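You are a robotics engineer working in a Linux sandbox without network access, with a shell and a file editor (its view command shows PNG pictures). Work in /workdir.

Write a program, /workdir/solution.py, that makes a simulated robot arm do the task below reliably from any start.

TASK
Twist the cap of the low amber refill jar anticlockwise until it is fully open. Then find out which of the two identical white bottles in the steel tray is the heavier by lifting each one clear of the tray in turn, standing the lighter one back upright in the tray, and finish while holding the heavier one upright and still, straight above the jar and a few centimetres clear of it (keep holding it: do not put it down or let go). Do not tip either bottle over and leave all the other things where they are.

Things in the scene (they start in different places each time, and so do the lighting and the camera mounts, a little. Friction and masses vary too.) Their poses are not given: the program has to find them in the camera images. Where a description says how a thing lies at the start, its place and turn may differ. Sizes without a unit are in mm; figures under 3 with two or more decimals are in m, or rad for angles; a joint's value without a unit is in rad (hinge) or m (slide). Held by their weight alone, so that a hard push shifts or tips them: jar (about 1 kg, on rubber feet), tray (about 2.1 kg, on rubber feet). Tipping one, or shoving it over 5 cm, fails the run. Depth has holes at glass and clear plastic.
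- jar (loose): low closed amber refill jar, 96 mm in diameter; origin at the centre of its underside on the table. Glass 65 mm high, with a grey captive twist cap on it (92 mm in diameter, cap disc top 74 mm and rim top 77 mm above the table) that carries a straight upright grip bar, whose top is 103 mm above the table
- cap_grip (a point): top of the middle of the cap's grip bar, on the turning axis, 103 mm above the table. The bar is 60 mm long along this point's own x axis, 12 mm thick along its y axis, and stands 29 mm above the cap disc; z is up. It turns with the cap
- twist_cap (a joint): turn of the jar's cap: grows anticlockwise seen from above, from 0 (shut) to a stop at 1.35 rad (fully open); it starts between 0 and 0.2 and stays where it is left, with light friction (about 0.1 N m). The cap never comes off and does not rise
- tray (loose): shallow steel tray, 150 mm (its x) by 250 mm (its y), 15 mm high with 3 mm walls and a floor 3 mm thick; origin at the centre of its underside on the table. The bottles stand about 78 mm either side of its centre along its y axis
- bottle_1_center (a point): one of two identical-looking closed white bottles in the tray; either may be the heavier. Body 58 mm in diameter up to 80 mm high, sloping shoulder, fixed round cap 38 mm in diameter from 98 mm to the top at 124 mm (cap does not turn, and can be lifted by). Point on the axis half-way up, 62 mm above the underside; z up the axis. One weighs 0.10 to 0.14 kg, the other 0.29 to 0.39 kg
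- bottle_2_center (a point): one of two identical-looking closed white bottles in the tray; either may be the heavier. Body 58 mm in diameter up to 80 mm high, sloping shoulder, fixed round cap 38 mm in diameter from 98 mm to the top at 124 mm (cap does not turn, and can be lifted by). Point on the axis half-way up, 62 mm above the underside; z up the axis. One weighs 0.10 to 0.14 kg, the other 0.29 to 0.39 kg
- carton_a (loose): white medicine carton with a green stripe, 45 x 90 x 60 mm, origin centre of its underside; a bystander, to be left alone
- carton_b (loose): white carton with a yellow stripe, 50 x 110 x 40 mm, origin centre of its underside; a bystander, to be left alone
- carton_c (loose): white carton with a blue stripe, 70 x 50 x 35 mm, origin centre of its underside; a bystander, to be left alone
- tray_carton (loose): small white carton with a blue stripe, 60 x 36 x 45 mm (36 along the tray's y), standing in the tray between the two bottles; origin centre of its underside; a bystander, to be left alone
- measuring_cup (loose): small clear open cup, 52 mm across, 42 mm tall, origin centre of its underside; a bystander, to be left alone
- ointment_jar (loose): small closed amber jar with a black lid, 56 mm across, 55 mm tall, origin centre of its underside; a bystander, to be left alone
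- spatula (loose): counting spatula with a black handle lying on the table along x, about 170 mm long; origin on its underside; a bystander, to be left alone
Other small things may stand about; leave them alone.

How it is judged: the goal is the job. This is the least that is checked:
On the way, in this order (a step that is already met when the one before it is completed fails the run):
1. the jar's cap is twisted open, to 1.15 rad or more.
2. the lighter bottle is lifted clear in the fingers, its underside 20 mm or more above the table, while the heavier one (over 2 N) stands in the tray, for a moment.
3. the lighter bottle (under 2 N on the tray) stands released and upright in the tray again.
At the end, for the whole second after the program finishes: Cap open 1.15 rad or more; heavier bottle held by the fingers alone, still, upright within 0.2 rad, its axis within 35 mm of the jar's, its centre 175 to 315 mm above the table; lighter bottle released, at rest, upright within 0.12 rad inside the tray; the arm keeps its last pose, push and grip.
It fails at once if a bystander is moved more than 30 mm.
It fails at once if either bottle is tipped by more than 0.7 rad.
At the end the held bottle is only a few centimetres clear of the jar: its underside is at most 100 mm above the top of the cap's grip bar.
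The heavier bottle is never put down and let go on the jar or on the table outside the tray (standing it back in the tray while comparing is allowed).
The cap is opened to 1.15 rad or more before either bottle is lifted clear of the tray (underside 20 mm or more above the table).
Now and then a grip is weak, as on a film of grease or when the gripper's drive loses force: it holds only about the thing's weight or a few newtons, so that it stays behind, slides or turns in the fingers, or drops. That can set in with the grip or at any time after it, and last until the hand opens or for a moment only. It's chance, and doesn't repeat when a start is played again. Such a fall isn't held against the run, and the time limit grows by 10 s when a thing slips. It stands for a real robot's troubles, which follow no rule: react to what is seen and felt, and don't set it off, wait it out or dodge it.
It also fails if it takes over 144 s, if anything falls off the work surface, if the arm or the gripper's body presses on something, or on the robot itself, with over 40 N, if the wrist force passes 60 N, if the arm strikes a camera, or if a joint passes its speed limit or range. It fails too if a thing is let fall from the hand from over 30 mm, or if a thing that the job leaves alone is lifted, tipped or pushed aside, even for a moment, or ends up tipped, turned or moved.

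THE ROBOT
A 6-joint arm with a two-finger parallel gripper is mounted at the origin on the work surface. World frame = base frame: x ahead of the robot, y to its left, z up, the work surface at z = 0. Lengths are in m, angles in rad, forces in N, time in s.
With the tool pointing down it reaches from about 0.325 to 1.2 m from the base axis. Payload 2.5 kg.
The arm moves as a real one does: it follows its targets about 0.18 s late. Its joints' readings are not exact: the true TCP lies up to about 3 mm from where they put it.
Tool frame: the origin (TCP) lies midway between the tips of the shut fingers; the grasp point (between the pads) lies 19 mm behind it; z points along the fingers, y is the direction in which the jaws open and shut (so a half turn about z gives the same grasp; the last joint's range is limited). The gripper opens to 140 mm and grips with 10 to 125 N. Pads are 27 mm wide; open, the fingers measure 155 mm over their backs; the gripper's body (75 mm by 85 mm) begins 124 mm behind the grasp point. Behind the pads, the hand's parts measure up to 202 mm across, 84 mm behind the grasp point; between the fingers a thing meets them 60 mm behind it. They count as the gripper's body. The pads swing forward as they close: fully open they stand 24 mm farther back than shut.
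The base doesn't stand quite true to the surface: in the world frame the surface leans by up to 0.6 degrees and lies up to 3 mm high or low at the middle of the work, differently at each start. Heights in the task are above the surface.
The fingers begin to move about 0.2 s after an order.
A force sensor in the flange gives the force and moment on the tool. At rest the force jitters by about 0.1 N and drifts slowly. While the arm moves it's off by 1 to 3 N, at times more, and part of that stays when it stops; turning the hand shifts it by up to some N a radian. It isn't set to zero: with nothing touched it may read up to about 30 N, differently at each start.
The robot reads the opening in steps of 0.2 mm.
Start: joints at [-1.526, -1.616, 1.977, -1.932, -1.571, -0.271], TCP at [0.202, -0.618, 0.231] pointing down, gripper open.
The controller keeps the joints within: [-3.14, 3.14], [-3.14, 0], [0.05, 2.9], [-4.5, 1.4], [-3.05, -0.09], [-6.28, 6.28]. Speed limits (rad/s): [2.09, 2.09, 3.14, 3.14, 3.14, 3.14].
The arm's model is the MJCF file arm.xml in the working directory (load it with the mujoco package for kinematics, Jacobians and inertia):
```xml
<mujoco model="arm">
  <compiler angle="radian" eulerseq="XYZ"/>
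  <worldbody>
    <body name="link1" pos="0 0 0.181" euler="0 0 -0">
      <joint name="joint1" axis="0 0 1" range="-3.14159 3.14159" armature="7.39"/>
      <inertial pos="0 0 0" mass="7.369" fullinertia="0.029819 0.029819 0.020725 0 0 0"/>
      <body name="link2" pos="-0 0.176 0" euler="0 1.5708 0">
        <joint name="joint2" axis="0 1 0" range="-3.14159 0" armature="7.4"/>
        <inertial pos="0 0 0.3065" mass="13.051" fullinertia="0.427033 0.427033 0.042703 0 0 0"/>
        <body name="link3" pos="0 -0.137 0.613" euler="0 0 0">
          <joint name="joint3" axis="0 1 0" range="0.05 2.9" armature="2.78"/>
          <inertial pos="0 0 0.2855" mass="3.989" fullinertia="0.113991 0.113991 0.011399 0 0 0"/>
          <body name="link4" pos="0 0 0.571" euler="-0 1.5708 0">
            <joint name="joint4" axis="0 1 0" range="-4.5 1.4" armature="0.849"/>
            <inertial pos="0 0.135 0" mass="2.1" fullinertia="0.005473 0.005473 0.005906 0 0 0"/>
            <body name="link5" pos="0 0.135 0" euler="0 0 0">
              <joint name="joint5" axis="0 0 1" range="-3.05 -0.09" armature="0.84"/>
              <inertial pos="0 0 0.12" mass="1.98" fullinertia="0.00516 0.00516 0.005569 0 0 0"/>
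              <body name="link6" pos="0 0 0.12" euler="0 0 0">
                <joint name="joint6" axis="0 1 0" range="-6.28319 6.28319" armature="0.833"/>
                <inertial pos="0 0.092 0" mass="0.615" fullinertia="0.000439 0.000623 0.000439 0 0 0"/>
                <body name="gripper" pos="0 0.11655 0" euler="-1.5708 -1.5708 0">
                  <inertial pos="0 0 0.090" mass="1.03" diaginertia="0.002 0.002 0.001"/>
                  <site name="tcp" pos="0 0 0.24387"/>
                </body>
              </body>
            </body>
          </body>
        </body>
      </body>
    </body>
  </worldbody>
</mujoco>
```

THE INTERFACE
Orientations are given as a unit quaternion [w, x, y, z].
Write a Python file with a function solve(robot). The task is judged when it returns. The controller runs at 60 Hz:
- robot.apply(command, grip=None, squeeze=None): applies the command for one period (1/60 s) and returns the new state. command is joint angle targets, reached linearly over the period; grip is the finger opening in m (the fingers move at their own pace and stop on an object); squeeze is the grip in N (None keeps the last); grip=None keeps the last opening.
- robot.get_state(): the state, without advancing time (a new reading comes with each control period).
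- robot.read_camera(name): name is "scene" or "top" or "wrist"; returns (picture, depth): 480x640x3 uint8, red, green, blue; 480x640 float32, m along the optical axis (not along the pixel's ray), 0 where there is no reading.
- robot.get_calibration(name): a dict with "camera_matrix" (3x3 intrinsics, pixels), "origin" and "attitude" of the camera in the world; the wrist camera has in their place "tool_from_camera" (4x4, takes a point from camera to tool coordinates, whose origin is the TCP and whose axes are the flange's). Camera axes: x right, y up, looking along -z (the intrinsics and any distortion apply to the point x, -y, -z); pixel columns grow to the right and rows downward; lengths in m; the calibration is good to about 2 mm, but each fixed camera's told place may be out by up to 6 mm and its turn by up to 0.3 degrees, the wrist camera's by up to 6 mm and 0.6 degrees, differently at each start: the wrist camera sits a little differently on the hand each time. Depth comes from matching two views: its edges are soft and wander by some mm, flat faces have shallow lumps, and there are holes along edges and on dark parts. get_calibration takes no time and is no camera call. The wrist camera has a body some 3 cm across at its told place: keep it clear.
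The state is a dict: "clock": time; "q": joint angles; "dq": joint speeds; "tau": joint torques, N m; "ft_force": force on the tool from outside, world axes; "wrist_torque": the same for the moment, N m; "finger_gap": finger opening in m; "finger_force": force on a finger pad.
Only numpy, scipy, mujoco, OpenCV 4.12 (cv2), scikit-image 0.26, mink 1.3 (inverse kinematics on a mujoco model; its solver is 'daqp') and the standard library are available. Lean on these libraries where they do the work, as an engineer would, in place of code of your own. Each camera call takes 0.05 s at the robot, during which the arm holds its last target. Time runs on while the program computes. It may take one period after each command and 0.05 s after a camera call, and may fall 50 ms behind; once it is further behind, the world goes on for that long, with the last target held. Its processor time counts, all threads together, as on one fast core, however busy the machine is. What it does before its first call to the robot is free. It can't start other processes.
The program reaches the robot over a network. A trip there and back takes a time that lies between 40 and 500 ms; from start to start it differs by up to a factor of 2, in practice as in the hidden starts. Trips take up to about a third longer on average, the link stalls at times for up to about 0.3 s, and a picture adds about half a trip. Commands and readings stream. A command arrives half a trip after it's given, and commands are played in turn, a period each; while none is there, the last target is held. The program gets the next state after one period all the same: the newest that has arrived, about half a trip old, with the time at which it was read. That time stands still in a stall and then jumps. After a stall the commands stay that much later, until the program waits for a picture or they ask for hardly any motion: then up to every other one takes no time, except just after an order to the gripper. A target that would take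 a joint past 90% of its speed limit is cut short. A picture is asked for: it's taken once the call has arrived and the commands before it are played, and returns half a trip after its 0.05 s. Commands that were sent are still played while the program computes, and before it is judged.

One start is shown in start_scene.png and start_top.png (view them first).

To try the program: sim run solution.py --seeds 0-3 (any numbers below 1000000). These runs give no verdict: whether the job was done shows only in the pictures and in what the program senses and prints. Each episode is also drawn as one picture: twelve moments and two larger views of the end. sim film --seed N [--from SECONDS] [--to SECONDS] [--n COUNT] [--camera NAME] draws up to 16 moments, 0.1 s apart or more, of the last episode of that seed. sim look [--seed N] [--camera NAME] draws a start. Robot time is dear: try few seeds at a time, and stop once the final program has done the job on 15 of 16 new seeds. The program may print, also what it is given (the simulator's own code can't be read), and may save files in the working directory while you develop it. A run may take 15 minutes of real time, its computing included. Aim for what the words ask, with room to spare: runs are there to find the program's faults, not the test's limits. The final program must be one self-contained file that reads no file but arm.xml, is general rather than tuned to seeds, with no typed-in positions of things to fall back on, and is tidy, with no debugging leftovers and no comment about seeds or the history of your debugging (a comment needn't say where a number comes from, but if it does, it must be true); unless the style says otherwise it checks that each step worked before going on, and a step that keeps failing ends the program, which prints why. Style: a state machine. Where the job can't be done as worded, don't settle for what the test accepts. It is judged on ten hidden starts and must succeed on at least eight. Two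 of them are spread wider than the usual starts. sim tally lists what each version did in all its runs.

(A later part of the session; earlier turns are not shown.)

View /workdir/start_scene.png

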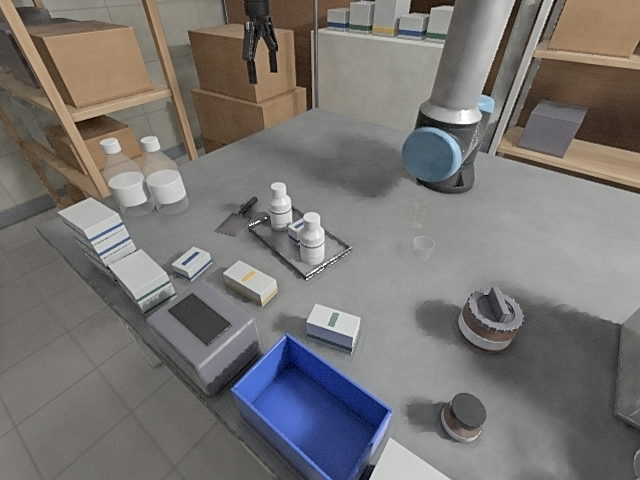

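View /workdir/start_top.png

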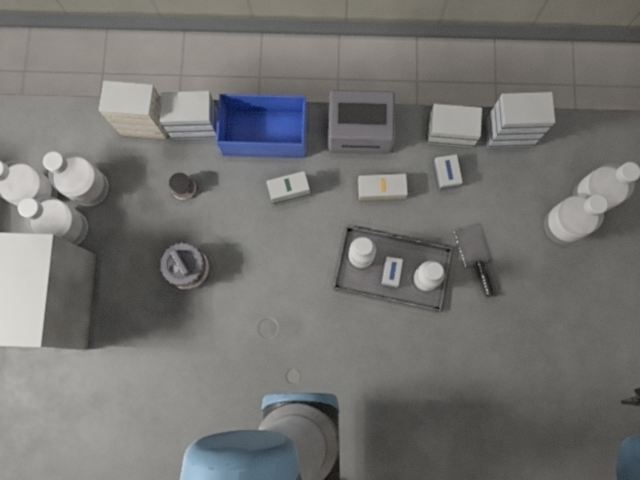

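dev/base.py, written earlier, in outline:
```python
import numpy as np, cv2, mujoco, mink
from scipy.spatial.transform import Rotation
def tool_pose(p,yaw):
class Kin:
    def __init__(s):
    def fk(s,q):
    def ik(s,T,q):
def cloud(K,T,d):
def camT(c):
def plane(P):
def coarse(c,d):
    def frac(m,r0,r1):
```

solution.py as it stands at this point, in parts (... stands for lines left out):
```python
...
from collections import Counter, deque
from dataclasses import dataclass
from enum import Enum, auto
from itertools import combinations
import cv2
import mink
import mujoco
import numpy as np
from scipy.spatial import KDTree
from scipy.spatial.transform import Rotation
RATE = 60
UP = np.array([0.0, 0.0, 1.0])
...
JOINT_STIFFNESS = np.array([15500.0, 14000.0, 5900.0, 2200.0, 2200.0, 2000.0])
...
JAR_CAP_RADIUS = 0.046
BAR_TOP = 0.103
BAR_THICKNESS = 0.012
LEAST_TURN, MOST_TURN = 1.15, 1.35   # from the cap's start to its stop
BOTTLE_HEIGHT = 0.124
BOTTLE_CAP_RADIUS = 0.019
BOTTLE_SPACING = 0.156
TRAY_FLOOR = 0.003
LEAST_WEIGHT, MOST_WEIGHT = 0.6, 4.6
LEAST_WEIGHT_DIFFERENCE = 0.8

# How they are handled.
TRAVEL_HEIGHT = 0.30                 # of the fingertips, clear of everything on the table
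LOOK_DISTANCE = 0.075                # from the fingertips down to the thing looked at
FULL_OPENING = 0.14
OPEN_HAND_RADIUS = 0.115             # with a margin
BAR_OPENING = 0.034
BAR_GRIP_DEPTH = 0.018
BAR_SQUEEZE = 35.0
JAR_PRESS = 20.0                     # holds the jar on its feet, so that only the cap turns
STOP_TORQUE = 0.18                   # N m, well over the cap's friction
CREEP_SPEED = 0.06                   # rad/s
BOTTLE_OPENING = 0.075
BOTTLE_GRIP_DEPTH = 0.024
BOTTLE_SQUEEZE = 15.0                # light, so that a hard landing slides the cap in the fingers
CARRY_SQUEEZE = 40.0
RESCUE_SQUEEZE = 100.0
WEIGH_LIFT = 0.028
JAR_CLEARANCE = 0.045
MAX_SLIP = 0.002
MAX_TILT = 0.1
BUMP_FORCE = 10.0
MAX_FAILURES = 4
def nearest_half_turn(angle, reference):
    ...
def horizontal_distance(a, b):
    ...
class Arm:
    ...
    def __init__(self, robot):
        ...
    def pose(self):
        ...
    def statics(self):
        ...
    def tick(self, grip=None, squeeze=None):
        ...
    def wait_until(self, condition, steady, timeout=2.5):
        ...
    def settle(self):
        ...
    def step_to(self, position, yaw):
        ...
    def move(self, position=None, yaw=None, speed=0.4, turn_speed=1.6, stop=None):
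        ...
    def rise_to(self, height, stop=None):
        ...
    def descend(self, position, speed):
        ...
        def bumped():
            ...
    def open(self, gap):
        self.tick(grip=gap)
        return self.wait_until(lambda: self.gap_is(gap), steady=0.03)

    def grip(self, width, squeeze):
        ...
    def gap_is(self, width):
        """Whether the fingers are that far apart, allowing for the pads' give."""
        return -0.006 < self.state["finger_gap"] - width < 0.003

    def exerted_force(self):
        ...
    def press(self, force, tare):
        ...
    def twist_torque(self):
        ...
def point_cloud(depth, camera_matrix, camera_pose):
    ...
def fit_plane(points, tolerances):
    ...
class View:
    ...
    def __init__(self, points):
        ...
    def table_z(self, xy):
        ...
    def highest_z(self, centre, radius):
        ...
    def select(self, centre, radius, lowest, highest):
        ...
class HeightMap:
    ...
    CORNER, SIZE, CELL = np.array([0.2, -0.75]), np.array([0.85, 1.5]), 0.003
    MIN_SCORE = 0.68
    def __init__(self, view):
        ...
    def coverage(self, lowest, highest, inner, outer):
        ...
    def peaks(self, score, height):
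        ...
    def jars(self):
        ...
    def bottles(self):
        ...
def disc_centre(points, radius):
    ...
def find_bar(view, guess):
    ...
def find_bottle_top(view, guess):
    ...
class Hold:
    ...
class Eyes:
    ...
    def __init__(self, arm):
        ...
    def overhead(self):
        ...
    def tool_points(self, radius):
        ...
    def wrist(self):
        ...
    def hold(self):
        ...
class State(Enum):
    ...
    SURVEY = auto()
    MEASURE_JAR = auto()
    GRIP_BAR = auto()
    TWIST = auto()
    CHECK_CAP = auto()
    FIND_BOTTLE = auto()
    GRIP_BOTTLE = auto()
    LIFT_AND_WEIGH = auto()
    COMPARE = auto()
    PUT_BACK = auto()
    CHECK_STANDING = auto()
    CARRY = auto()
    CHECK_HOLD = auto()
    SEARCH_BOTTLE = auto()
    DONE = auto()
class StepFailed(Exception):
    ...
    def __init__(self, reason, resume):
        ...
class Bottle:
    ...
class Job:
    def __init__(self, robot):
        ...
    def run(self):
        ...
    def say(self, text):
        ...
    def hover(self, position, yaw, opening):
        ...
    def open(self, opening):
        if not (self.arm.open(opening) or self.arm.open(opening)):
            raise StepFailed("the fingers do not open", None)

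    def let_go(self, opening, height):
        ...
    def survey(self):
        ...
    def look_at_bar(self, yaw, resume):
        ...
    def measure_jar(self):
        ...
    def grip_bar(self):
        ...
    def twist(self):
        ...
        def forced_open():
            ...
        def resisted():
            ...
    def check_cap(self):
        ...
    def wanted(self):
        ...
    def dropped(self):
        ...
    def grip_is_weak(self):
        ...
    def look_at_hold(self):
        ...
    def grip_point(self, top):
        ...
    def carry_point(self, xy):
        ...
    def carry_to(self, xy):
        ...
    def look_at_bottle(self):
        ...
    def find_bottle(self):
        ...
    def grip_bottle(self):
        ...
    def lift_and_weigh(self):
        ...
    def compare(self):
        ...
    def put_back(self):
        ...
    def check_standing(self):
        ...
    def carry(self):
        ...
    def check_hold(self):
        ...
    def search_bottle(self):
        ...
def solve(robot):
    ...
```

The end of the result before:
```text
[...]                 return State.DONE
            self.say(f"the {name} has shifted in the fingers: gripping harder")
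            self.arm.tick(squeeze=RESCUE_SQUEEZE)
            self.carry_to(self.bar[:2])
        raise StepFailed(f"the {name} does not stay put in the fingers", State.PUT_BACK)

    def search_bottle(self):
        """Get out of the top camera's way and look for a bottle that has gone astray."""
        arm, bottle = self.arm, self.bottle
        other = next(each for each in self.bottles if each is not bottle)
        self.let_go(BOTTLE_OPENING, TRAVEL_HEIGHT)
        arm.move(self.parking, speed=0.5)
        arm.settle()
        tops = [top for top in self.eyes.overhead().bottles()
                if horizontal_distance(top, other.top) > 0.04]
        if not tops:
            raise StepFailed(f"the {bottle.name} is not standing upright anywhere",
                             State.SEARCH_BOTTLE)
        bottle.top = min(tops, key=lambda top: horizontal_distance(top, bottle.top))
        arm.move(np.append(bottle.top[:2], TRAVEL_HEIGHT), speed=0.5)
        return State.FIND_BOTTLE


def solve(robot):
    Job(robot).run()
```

```bash
cd /workdir; python - <<'E'
import pickle
o=pickle.load(open('data/r_334483.pkl','rb')); L=[l for l in o['log'] if l['finger_force']>80]; print(min(l['finger_gap'] for l in L),max(l['finger_force'] for l in L))
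s=open('solution.py').read()
def rep(a,b):
    global s
    assert s.count(a)==1,a
    s=s.replace(a,b)
rep("lambda: self.gap_is(gap), steady=0.03)","lambda: self.gap_is(gap), steady=0.03, timeout=5.0)")
rep('''        if not (self.arm.open(opening) or self.arm.open(opening)):
            raise StepFailed("the fingers do not open", None)''','''        if not self.arm.open(opening):
            raise StepFailed(f"the fingers do not go to {1000 * opening:.0f} mm", None)''')
rep("-0.006 < self.state","-0.008 < self.state")
rep("# of the fingertips, clear of everything on the table","# of the fingertips")
open('solution.py','w').write(s)
E
sim run solution.py --seeds 100-103
```

```text
0.033088 101.95904463529587
seed 100: ran (66.45 s)
  peaks (forces smoothed over 0.04 s; joint_speed as a share of its limit): {'wrist_N': 19.13, 'joint_speed': 0.51}
  printed:
    [ 32.0 s] the cap is at its stop after 1.21 rad
    [ 43.8 s] the near bottle weighs 1.20 N
    [ 59.4 s] the far bottle weighs 3.43 N
    [ 64.7 s] holding the far bottle, the heavier one, above the jar
seed 101: ran (85.5 s, 0.05 s of it while the program computed)
  peaks (forces smoothed over 0.04 s; joint_speed as a share of its limit): {'wrist_N': 16.71, 'joint_speed': 0.72}
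  printed:
    [ 30.5 s] the cap is at its stop after 1.32 rad
    [ 41.2 s] the near bottle weighs 3.46 N
    [ 55.5 s] LIFT_AND_WEIGH failed: the far bottle slid out of the fingers
    [ 65.4 s] the far bottle weighs 1.04 N
    [ 79.6 s] the near bottle weighs 3.41 N
    [ 83.8 s] holding the near bottle, the heavier one, above the jar
seed 102: ran (77.22 s)
  peaks (forces smoothed over 0.04 s; joint_speed as a share of its limit): {'wrist_N': 17.5, 'joint_speed': 0.52}
  printed:
    [ 30.5 s] the cap is at its stop after 1.26 rad
    [ 41.1 s] the near bottle weighs 3.74 N
    [ 56.4 s] the far bottle weighs 1.21 N
    [ 71.7 s] the near bottle weighs 3.76 N
    [ 75.5 s] holding the near bottle, the heavier one, above the jar
seed 103: ran (84.32 s, 0.09 s of it while the program computed)
  peaks (forces smoothed over 0.04 s; joint_speed as a share of its limit): {'wrist_N': 19.07, 'joint_speed': 0.71}
  printed:
    [ 31.7 s] the cap is at its stop after 1.23 rad
    [ 44.1 s] the near bottle weighs 3.69 N
    [ 61.0 s] the far bottle weighs 1.12 N
    [ 78.1 s] the near bottle weighs 3.74 N
    [ 82.5 s] holding the near bottle, the heavier one, above the jar
seed 100 drawn, picture: /workdir/pics/film_18_100.png
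seed 101 drawn, picture: /workdir/pics/film_18_101.png
seed 102 drawn, picture: /workdir/pics/film_18_102.png
seed 103 drawn, picture: /workdir/pics/film_18_103.png
4 run
```

View /workdir/pics/film_18_101.png

```bash
cd /workdir; sim run solution.py --seeds 104-109
```

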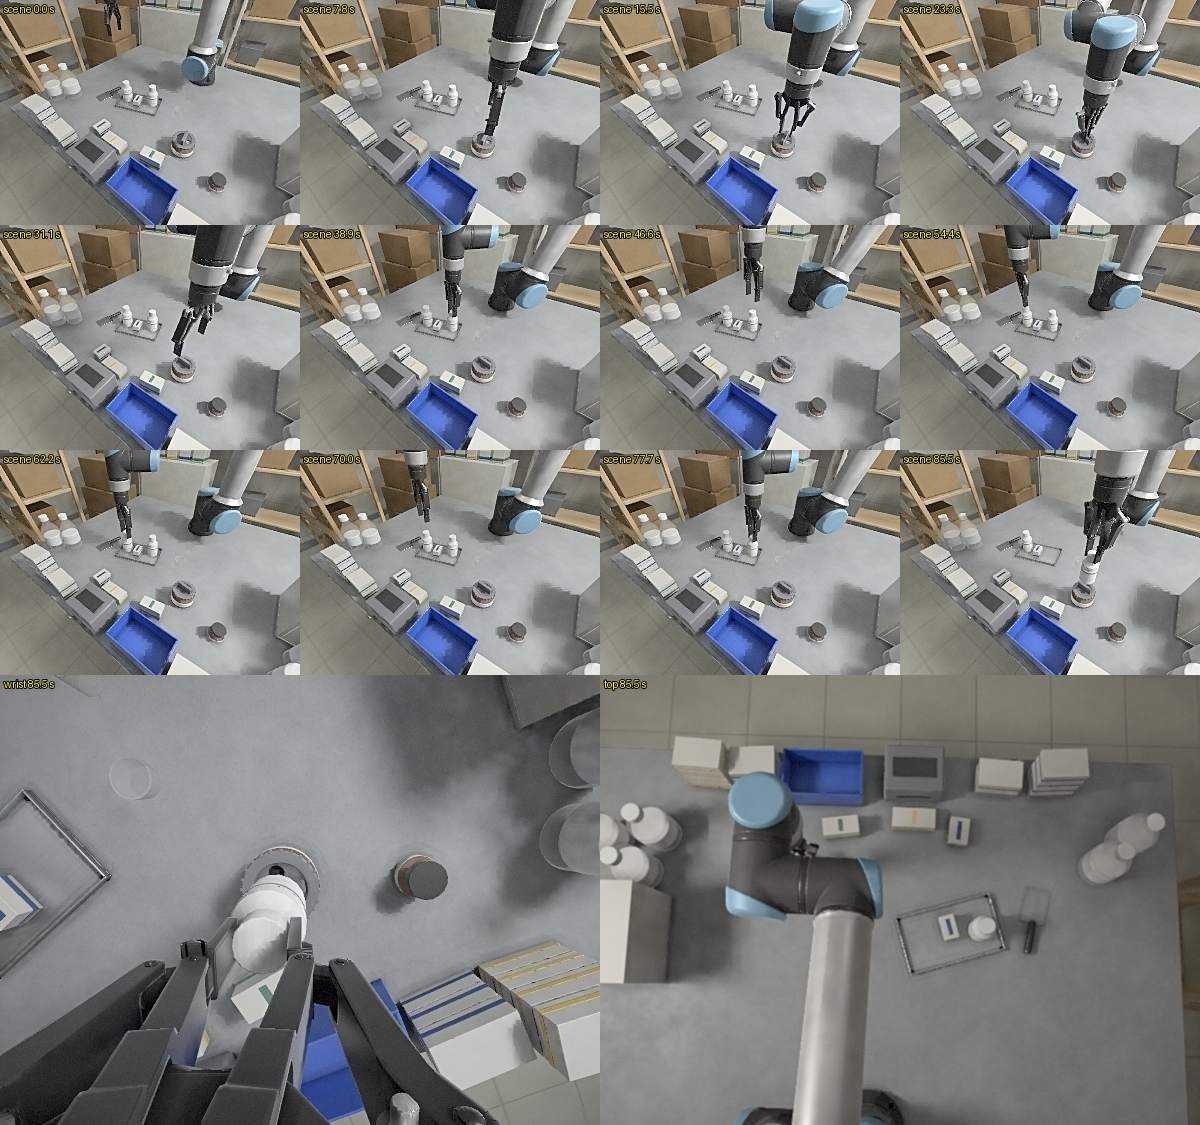

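```text
seed 104: ran (80.06 s, 0.14 s of it while the program computed)
  peaks (forces smoothed over 0.04 s; joint_speed as a share of its limit): {'wrist_N': 20.12, 'joint_speed': 0.51}
  printed:
    [ 33.3 s] the cap is at its stop after 1.31 rad
    [ 44.1 s] the near bottle weighs 3.79 N
    [ 59.2 s] the far bottle weighs 1.25 N
    [ 74.6 s] the near bottle weighs 3.76 N
    [ 78.4 s] holding the near bottle, the heavier one, above the jar
seed 105: ran (72.84 s)
  peaks (forces smoothed over 0.04 s; joint_speed as a share of its limit): {'wrist_N': 16.98, 'joint_speed': 0.51}
  printed:
    [ 29.9 s] the cap is at its stop after 1.31 rad
    [ 40.4 s] LIFT_AND_WEIGH failed: the near bottle slid 13 mm
    [ 52.0 s] the near bottle weighs 0.98 N
    [ 66.1 s] the far bottle weighs 3.65 N
    [ 71.2 s] holding the far bottle, the heavier one, above the jar
seed 106: ran (87.83 s, 0.1 s of it while the program computed)
  peaks (forces smoothed over 0.04 s; joint_speed as a share of its limit): {'wrist_N': 16.59, 'joint_speed': 0.51}
  printed:
    [ 29.3 s] the cap is at its stop after 1.20 rad
    [ 40.5 s] the near bottle weighs 3.64 N
    [ 55.8 s] LIFT_AND_WEIGH failed: the far bottle slid out of the fingers
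    [ 66.5 s] the far bottle weighs 1.02 N
    [ 81.7 s] the near bottle weighs 3.64 N
    [ 86.1 s] holding the near bottle, the heavier one, above the jar
seed 107: ran (109.91 s, 0.1 s of it while the program computed)
  peaks (forces smoothed over 0.04 s; joint_speed as a share of its limit): {'wrist_N': 19.64, 'joint_speed': 0.51}
  printed:
    [ 34.3 s] the cap is at its stop after 1.30 rad
    [ 46.4 s] LIFT_AND_WEIGH failed: the near bottle slid out of the fingers
    [ 58.2 s] the near bottle weighs 3.70 N
    [ 75.1 s] the far bottle weighs 1.06 N
    [ 91.8 s] LIFT_AND_WEIGH failed: the near bottle slid out of the fingers
    [103.8 s] the near bottle weighs 3.65 N
    [108.1 s] holding the near bottle, the heavier one, above the jar
seed 108: ran (61.71 s, 0.05 s of it while the program computed)
  peaks (forces smoothed over 0.04 s; joint_speed as a share of its limit): {'wrist_N': 16.64, 'joint_speed': 0.51}
  printed:
    [ 31.3 s] the cap is at its stop after 1.34 rad
    [ 41.3 s] the near bottle weighs 0.92 N
    [ 55.7 s] the far bottle weighs 3.56 N
    [ 60.1 s] holding the far bottle, the heavier one, above the jar
seed 109: ran (78.38 s)
  peaks (forces smoothed over 0.04 s; joint_speed as a share of its limit): {'wrist_N': 19.16, 'joint_speed': 0.51}
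  printed:
    [ 32.2 s] the cap is at its stop after 1.27 rad
    [ 42.8 s] the near bottle weighs 3.49 N
    [ 57.5 s] the far bottle weighs 1.25 N
    [ 72.6 s] the near bottle weighs 3.50 N
    [ 76.7 s] holding the near bottle, the heavier one, above the jar
seed 104 drawn, picture: /workdir/pics/film_24_104.png
seed 105 drawn, picture: /workdir/pics/film_24_105.png
seed 106 drawn, picture: /workdir/pics/film_24_106.png
seed 107 drawn, picture: /workdir/pics/film_24_107.png
seed 108 drawn, picture: /workdir/pics/film_24_108.png
seed 109 drawn, picture: /workdir/pics/film_24_109.png
6 run
```

```bash
cd /workdir; sim film --seed 107 --from 88.5 --to 93 --n 12 --camera wrist; sim run solution.py --seeds 110-115
```

```text
picture: /workdir/pics/part_0_107.png
seed 110: ran (87.13 s)
  peaks (forces smoothed over 0.04 s; joint_speed as a share of its limit): {'wrist_N': 16.72, 'joint_speed': 0.51}
  printed:
    [ 30.4 s] the cap is at its stop after 1.35 rad
    [ 41.1 s] LIFT_AND_WEIGH failed: the near bottle slid 4 mm
    [ 52.7 s] the near bottle weighs 3.52 N
    [ 66.7 s] the far bottle weighs 1.30 N
    [ 80.9 s] the near bottle weighs 3.51 N
    [ 85.6 s] holding the near bottle, the heavier one, above the jar
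seed 111: ran (90.68 s, 0.05 s of it while the program computed)
  peaks (forces smoothed over 0.04 s; joint_speed as a share of its limit): {'wrist_N': 16.7, 'joint_speed': 0.51}
  printed:
    [ 28.4 s] the cap is at its stop after 1.23 rad
    [ 38.5 s] the near bottle weighs 3.21 N
    [ 52.3 s] LIFT_AND_WEIGH failed: the far bottle slid out of the fingers
    [ 62.0 s] the far bottle weighs 1.33 N
    [ 75.6 s] LIFT_AND_WEIGH failed: the near bottle slid out of the fingers
    [ 85.1 s] the near bottle weighs 3.20 N
    [ 89.0 s] holding the near bottle, the heavier one, above the jar
seed 112: ran (70.73 s)
  peaks (forces smoothed over 0.04 s; joint_speed as a share of its limit): {'wrist_N': 16.95, 'joint_speed': 0.51}
  printed:
    [ 34.6 s] the cap is at its stop after 1.40 rad
    [ 47.0 s] the near bottle weighs 1.04 N
    [ 63.9 s] the far bottle weighs 3.14 N
    [ 68.8 s] holding the far bottle, the heavier one, above the jar
seed 113: ran (90.49 s)
  peaks (forces smoothed over 0.04 s; joint_speed as a share of its limit): {'wrist_N': 16.62, 'joint_speed': 0.51}
  printed:
    [ 31.1 s] the cap is at its stop after 1.32 rad
    [ 42.1 s] the near bottle weighs 3.50 N
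    [ 58.2 s] the far bottle weighs 1.05 N
    [ 73.9 s] LIFT_AND_WEIGH failed: the near bottle slid out of the fingers
    [ 84.9 s] the near bottle weighs 3.52 N
    [ 88.7 s] holding the near bottle, the heavier one, above the jar
seed 114: ran (67.16 s)
  peaks (forces smoothed over 0.04 s; joint_speed as a share of its limit): {'wrist_N': 16.69, 'joint_speed': 0.66}
  printed:
    [ 31.4 s] the cap is at its stop after 1.27 rad
    [ 43.9 s] the near bottle weighs 1.02 N
    [ 60.5 s] the far bottle weighs 2.91 N
    [ 65.4 s] holding the far bottle, the heavier one, above the jar
seed 115: ran (64.4 s, 0.05 s of it while the program computed)
  peaks (forces smoothed over 0.04 s; joint_speed as a share of its limit): {'wrist_N': 16.38, 'joint_speed': 0.51}
  printed:
    [ 32.4 s] the cap is at its stop after 1.39 rad
    [ 43.2 s] the near bottle weighs 1.35 N
    [ 58.3 s] the far bottle weighs 3.74 N
    [ 62.7 s] holding the far bottle, the heavier one, above the jar
seed 110 drawn, picture: /workdir/pics/film_30_110.png
seed 111 drawn, picture: /workdir/pics/film_30_111.png
seed 112 drawn, picture: /workdir/pics/film_30_112.png
seed 113 drawn, picture: /workdir/pics/film_30_113.png
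seed 114 drawn, picture: /workdir/pics/film_30_114.png
seed 115 drawn, picture: /workdir/pics/film_30_115.png
6 run
```

View /workdir/pics/part_0_107.png

```bash
cd /workdir; python - <<'E'
import cv2,numpy as np,glob
t=[]
for s in range(100,116):
    im=cv2.imread(glob.glob(f'pics/film_*_{s}.png')[0])
    a=im[0:225,0:300]; b=im[450:675,900:1200]
    x=cv2.resize(np.hstack([a[50:,50:],b[50:,50:]]),None,fx=1,fy=1); cv2.putText(x,str(s),(5,165),0,.6,(0,255,255),2); t.append(x)
cv2.imwrite('m.png',np.vstack([np.hstack(t[i:i+4]) for i in range(0,16,4)]))
E
sim tally; python -m pyflakes solution.py 2>&1 | head -3; grep -n "seed\|debug" solution.py
```

View /workdir/m.png

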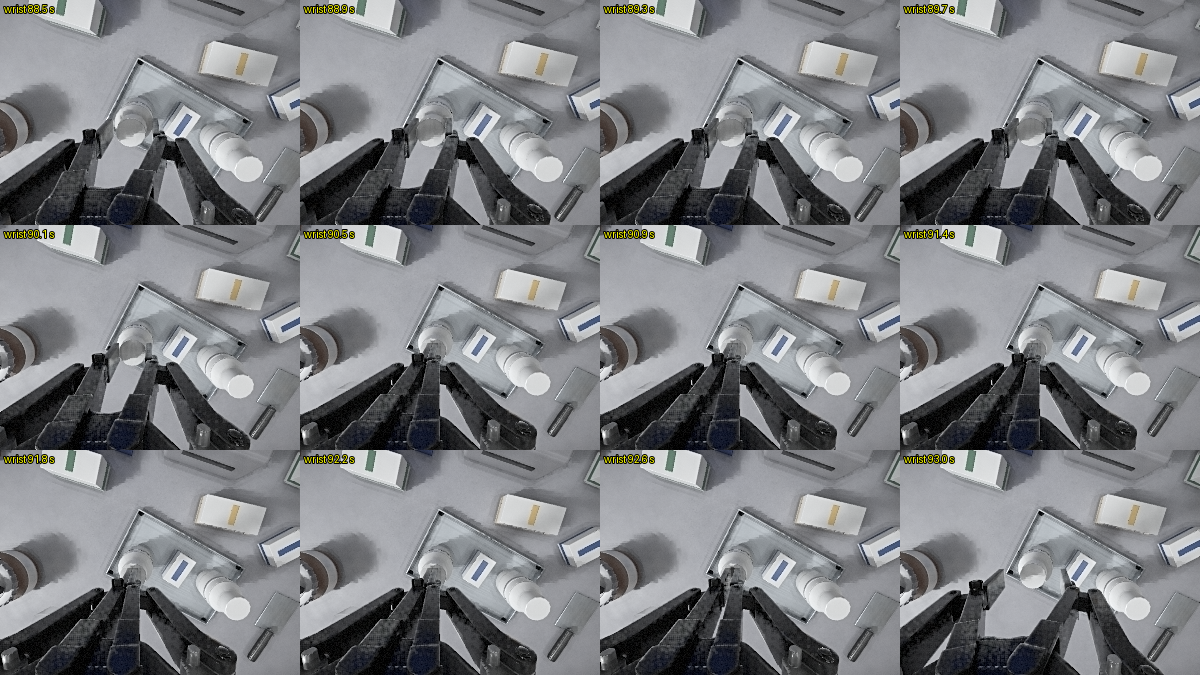

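```text
version 1, dev/probe0.py: 2 runs, on seeds 0-1; peak wrist force 0 N, highest fall 0 mm, largest shift of a thing to be left alone 0 mm
version 2, dev/probe1.py: 2 runs, on seeds 2-3; peak wrist force 2 N, highest fall 0 mm, largest shift of a thing to be left alone 0 mm
version 3, dev/run.py: 8 runs, on seeds 4-5,10-13; peak wrist force 23 N, highest fall 0 mm, largest shift of a thing to be left alone 704 mm
version 4, dev/faultA.py: 1 runs, on seeds 11; peak wrist force 17 N, highest fall 2 mm, largest shift of a thing to be left alone 535 mm
version 5, dev/faultB.py: 1 runs, on seeds 13; peak wrist force 21 N, highest fall 18 mm, largest shift of a thing to be left alone 703 mm
version 6, solution.py as it stands: 16 runs, on seeds 100-115; peak wrist force 20 N, highest fall 0 mm, largest shift of a thing to be left alone 540 mm
```

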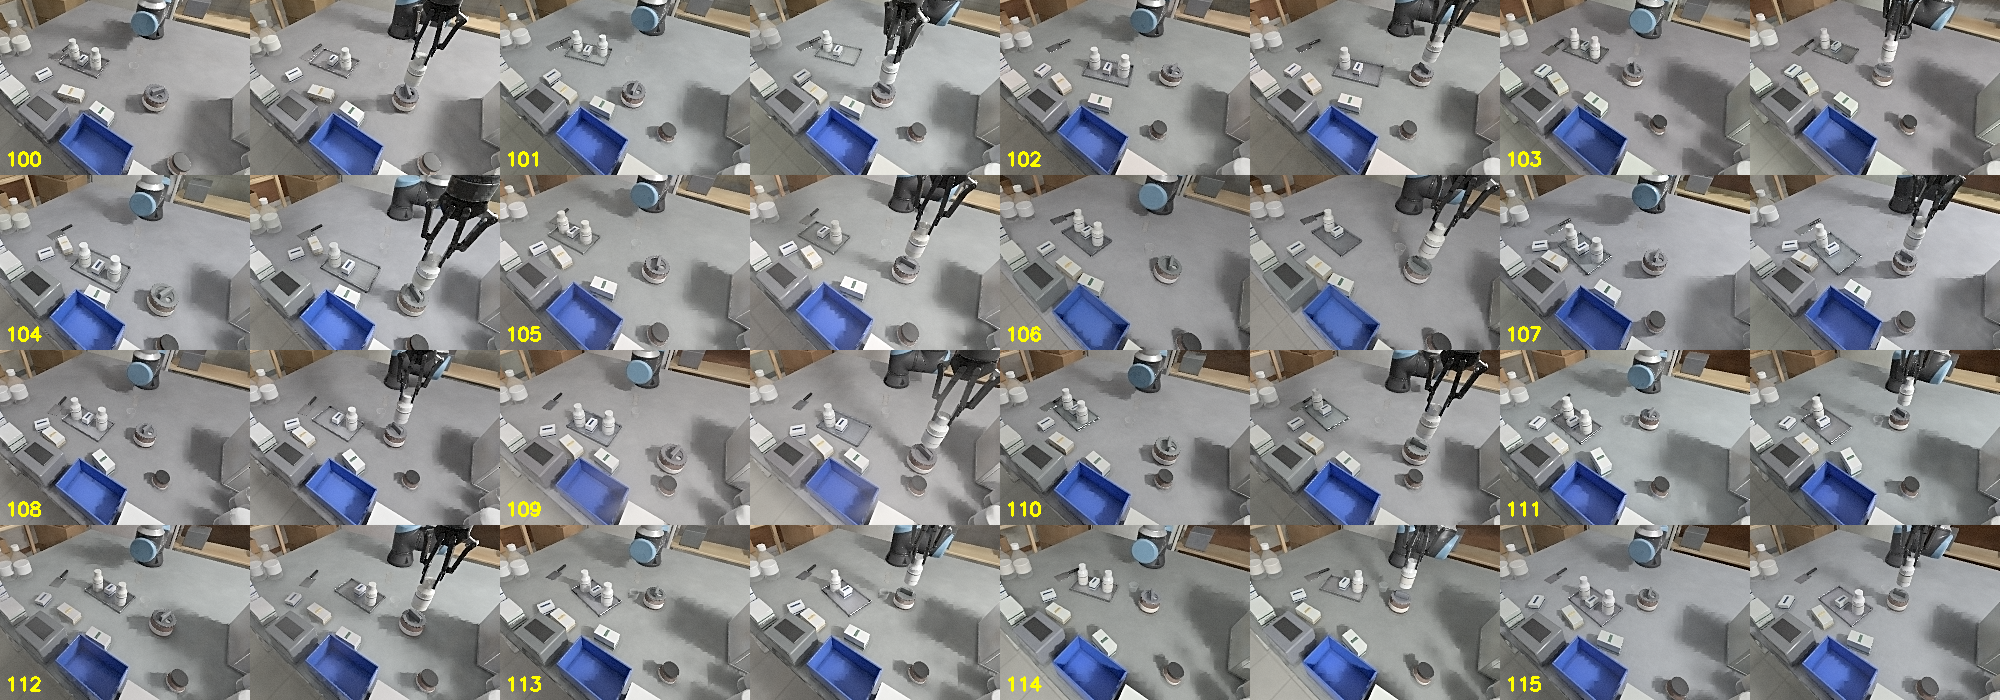

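```bash
cd /workdir; python - <<'E'
import sys,pickle; sys.path.insert(0,'dev')
from base import *
K=Kin()
for f,t in (('r_334483','seed 11, tally 535'),('r_361947','seed 13, tally 703')):
    o=pickle.load(open(f'data/{f}.pkl','rb')); L=o['log']
    i=[i for i,n in o['marks'] if n=='lift_and_weigh'][1]
    print(t,'-> carried bottle moved',round(1000*np.linalg.norm(K.fk(L[-1]['q'])[:3,3]-K.fk(L[i-1]['q'])[:3,3])),'mm')
E
for s in $(seq 100 115); do sim film --seed $s --n 2 --camera top; done; python -c "
import cv2,glob
print(cv2.imread(sorted(glob.glob('/workdir/pics/part_*_100.png'))[-1]).shape)"
```

```text
seed 11, tally 535 -> carried bottle moved 532 mm
seed 13, tally 703 -> carried bottle moved 702 mm
picture: /workdir/pics/part_1_100.png
picture: /workdir/pics/part_2_101.png
picture: /workdir/pics/part_3_102.png
picture: /workdir/pics/part_4_103.png
picture: /workdir/pics/part_5_104.png
picture: /workdir/pics/part_6_105.png
picture: /workdir/pics/part_7_106.png
picture: /workdir/pics/part_8_107.png
picture: /workdir/pics/part_9_108.png
picture: /workdir/pics/part_10_109.png
picture: /workdir/pics/part_11_110.png
picture: /workdir/pics/part_12_111.png
picture: /workdir/pics/part_13_112.png
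picture: /workdir/pics/part_14_113.png
picture: /workdir/pics/part_15_114.png
picture: /workdir/pics/part_16_115.png
(450, 1200, 3)
```

```bash
cd /workdir; python - <<'E'
import cv2,numpy as np,glob
t=[]
for s in range(100,116):
    im=cv2.imread(sorted(glob.glob(f'pics/part_*_{s}.png'),key=lambda f:int(f.split('_')[1]))[-1])
    a,b=[cv2.cvtColor(x,cv2.COLOR_BGR2GRAY) for x in (im[:,:600],im[:,600:])]
    x=np.dstack([b,b,a])[60:400,60:560].copy(); cv2.putText(x,str(s),(5,330),0,.7,(0,255,255),2); t.append(x)
cv2.imwrite('m.png',np.vstack([np.hstack(t[i:i+4]) for i in range(0,16,4)]))
E
```

View /workdir/m.png

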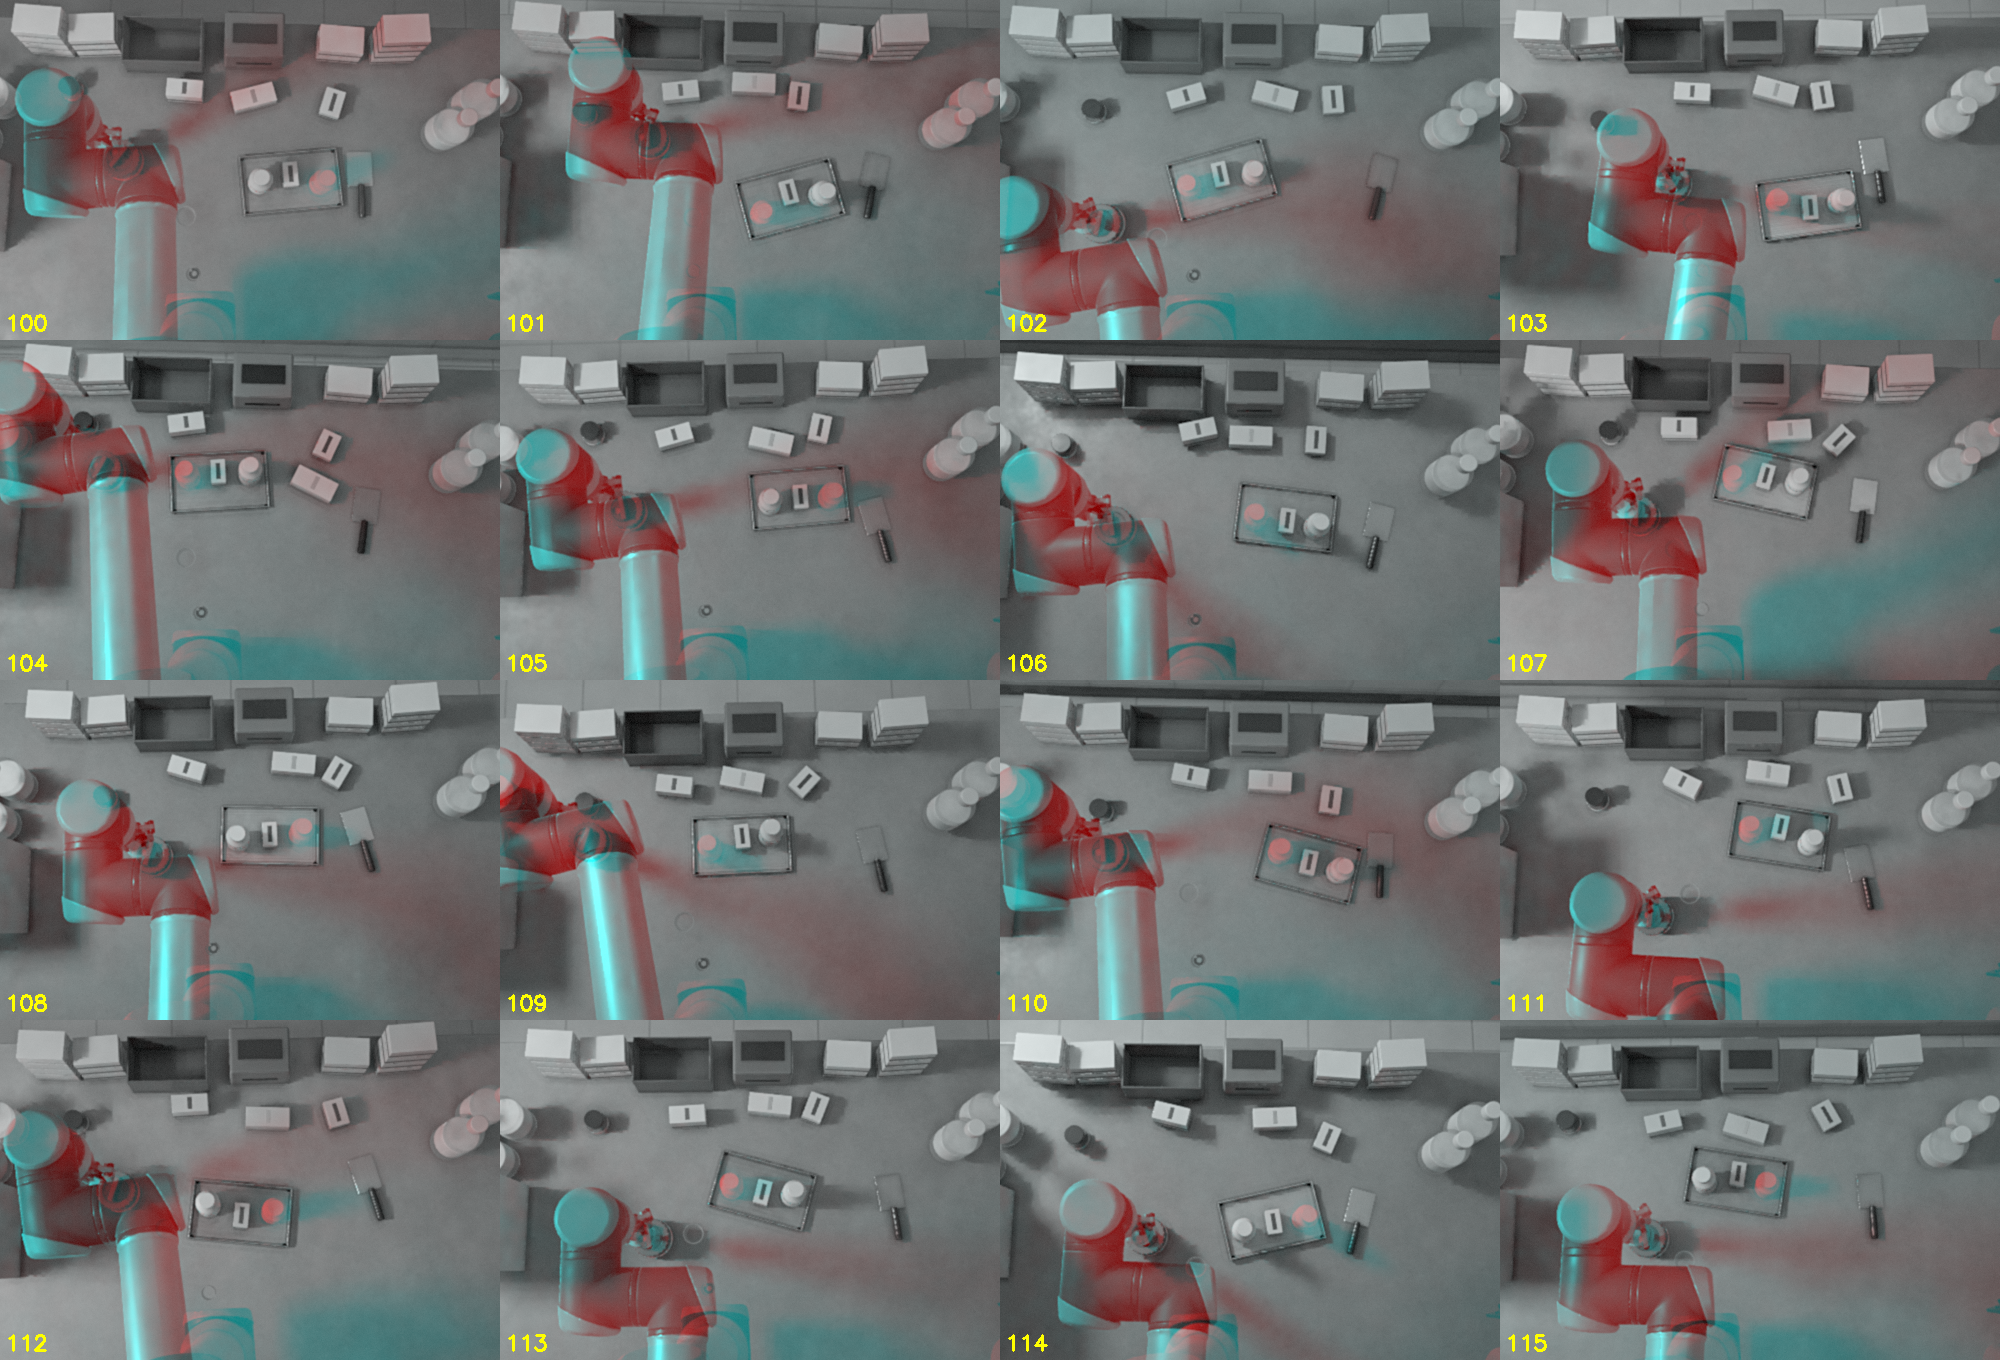

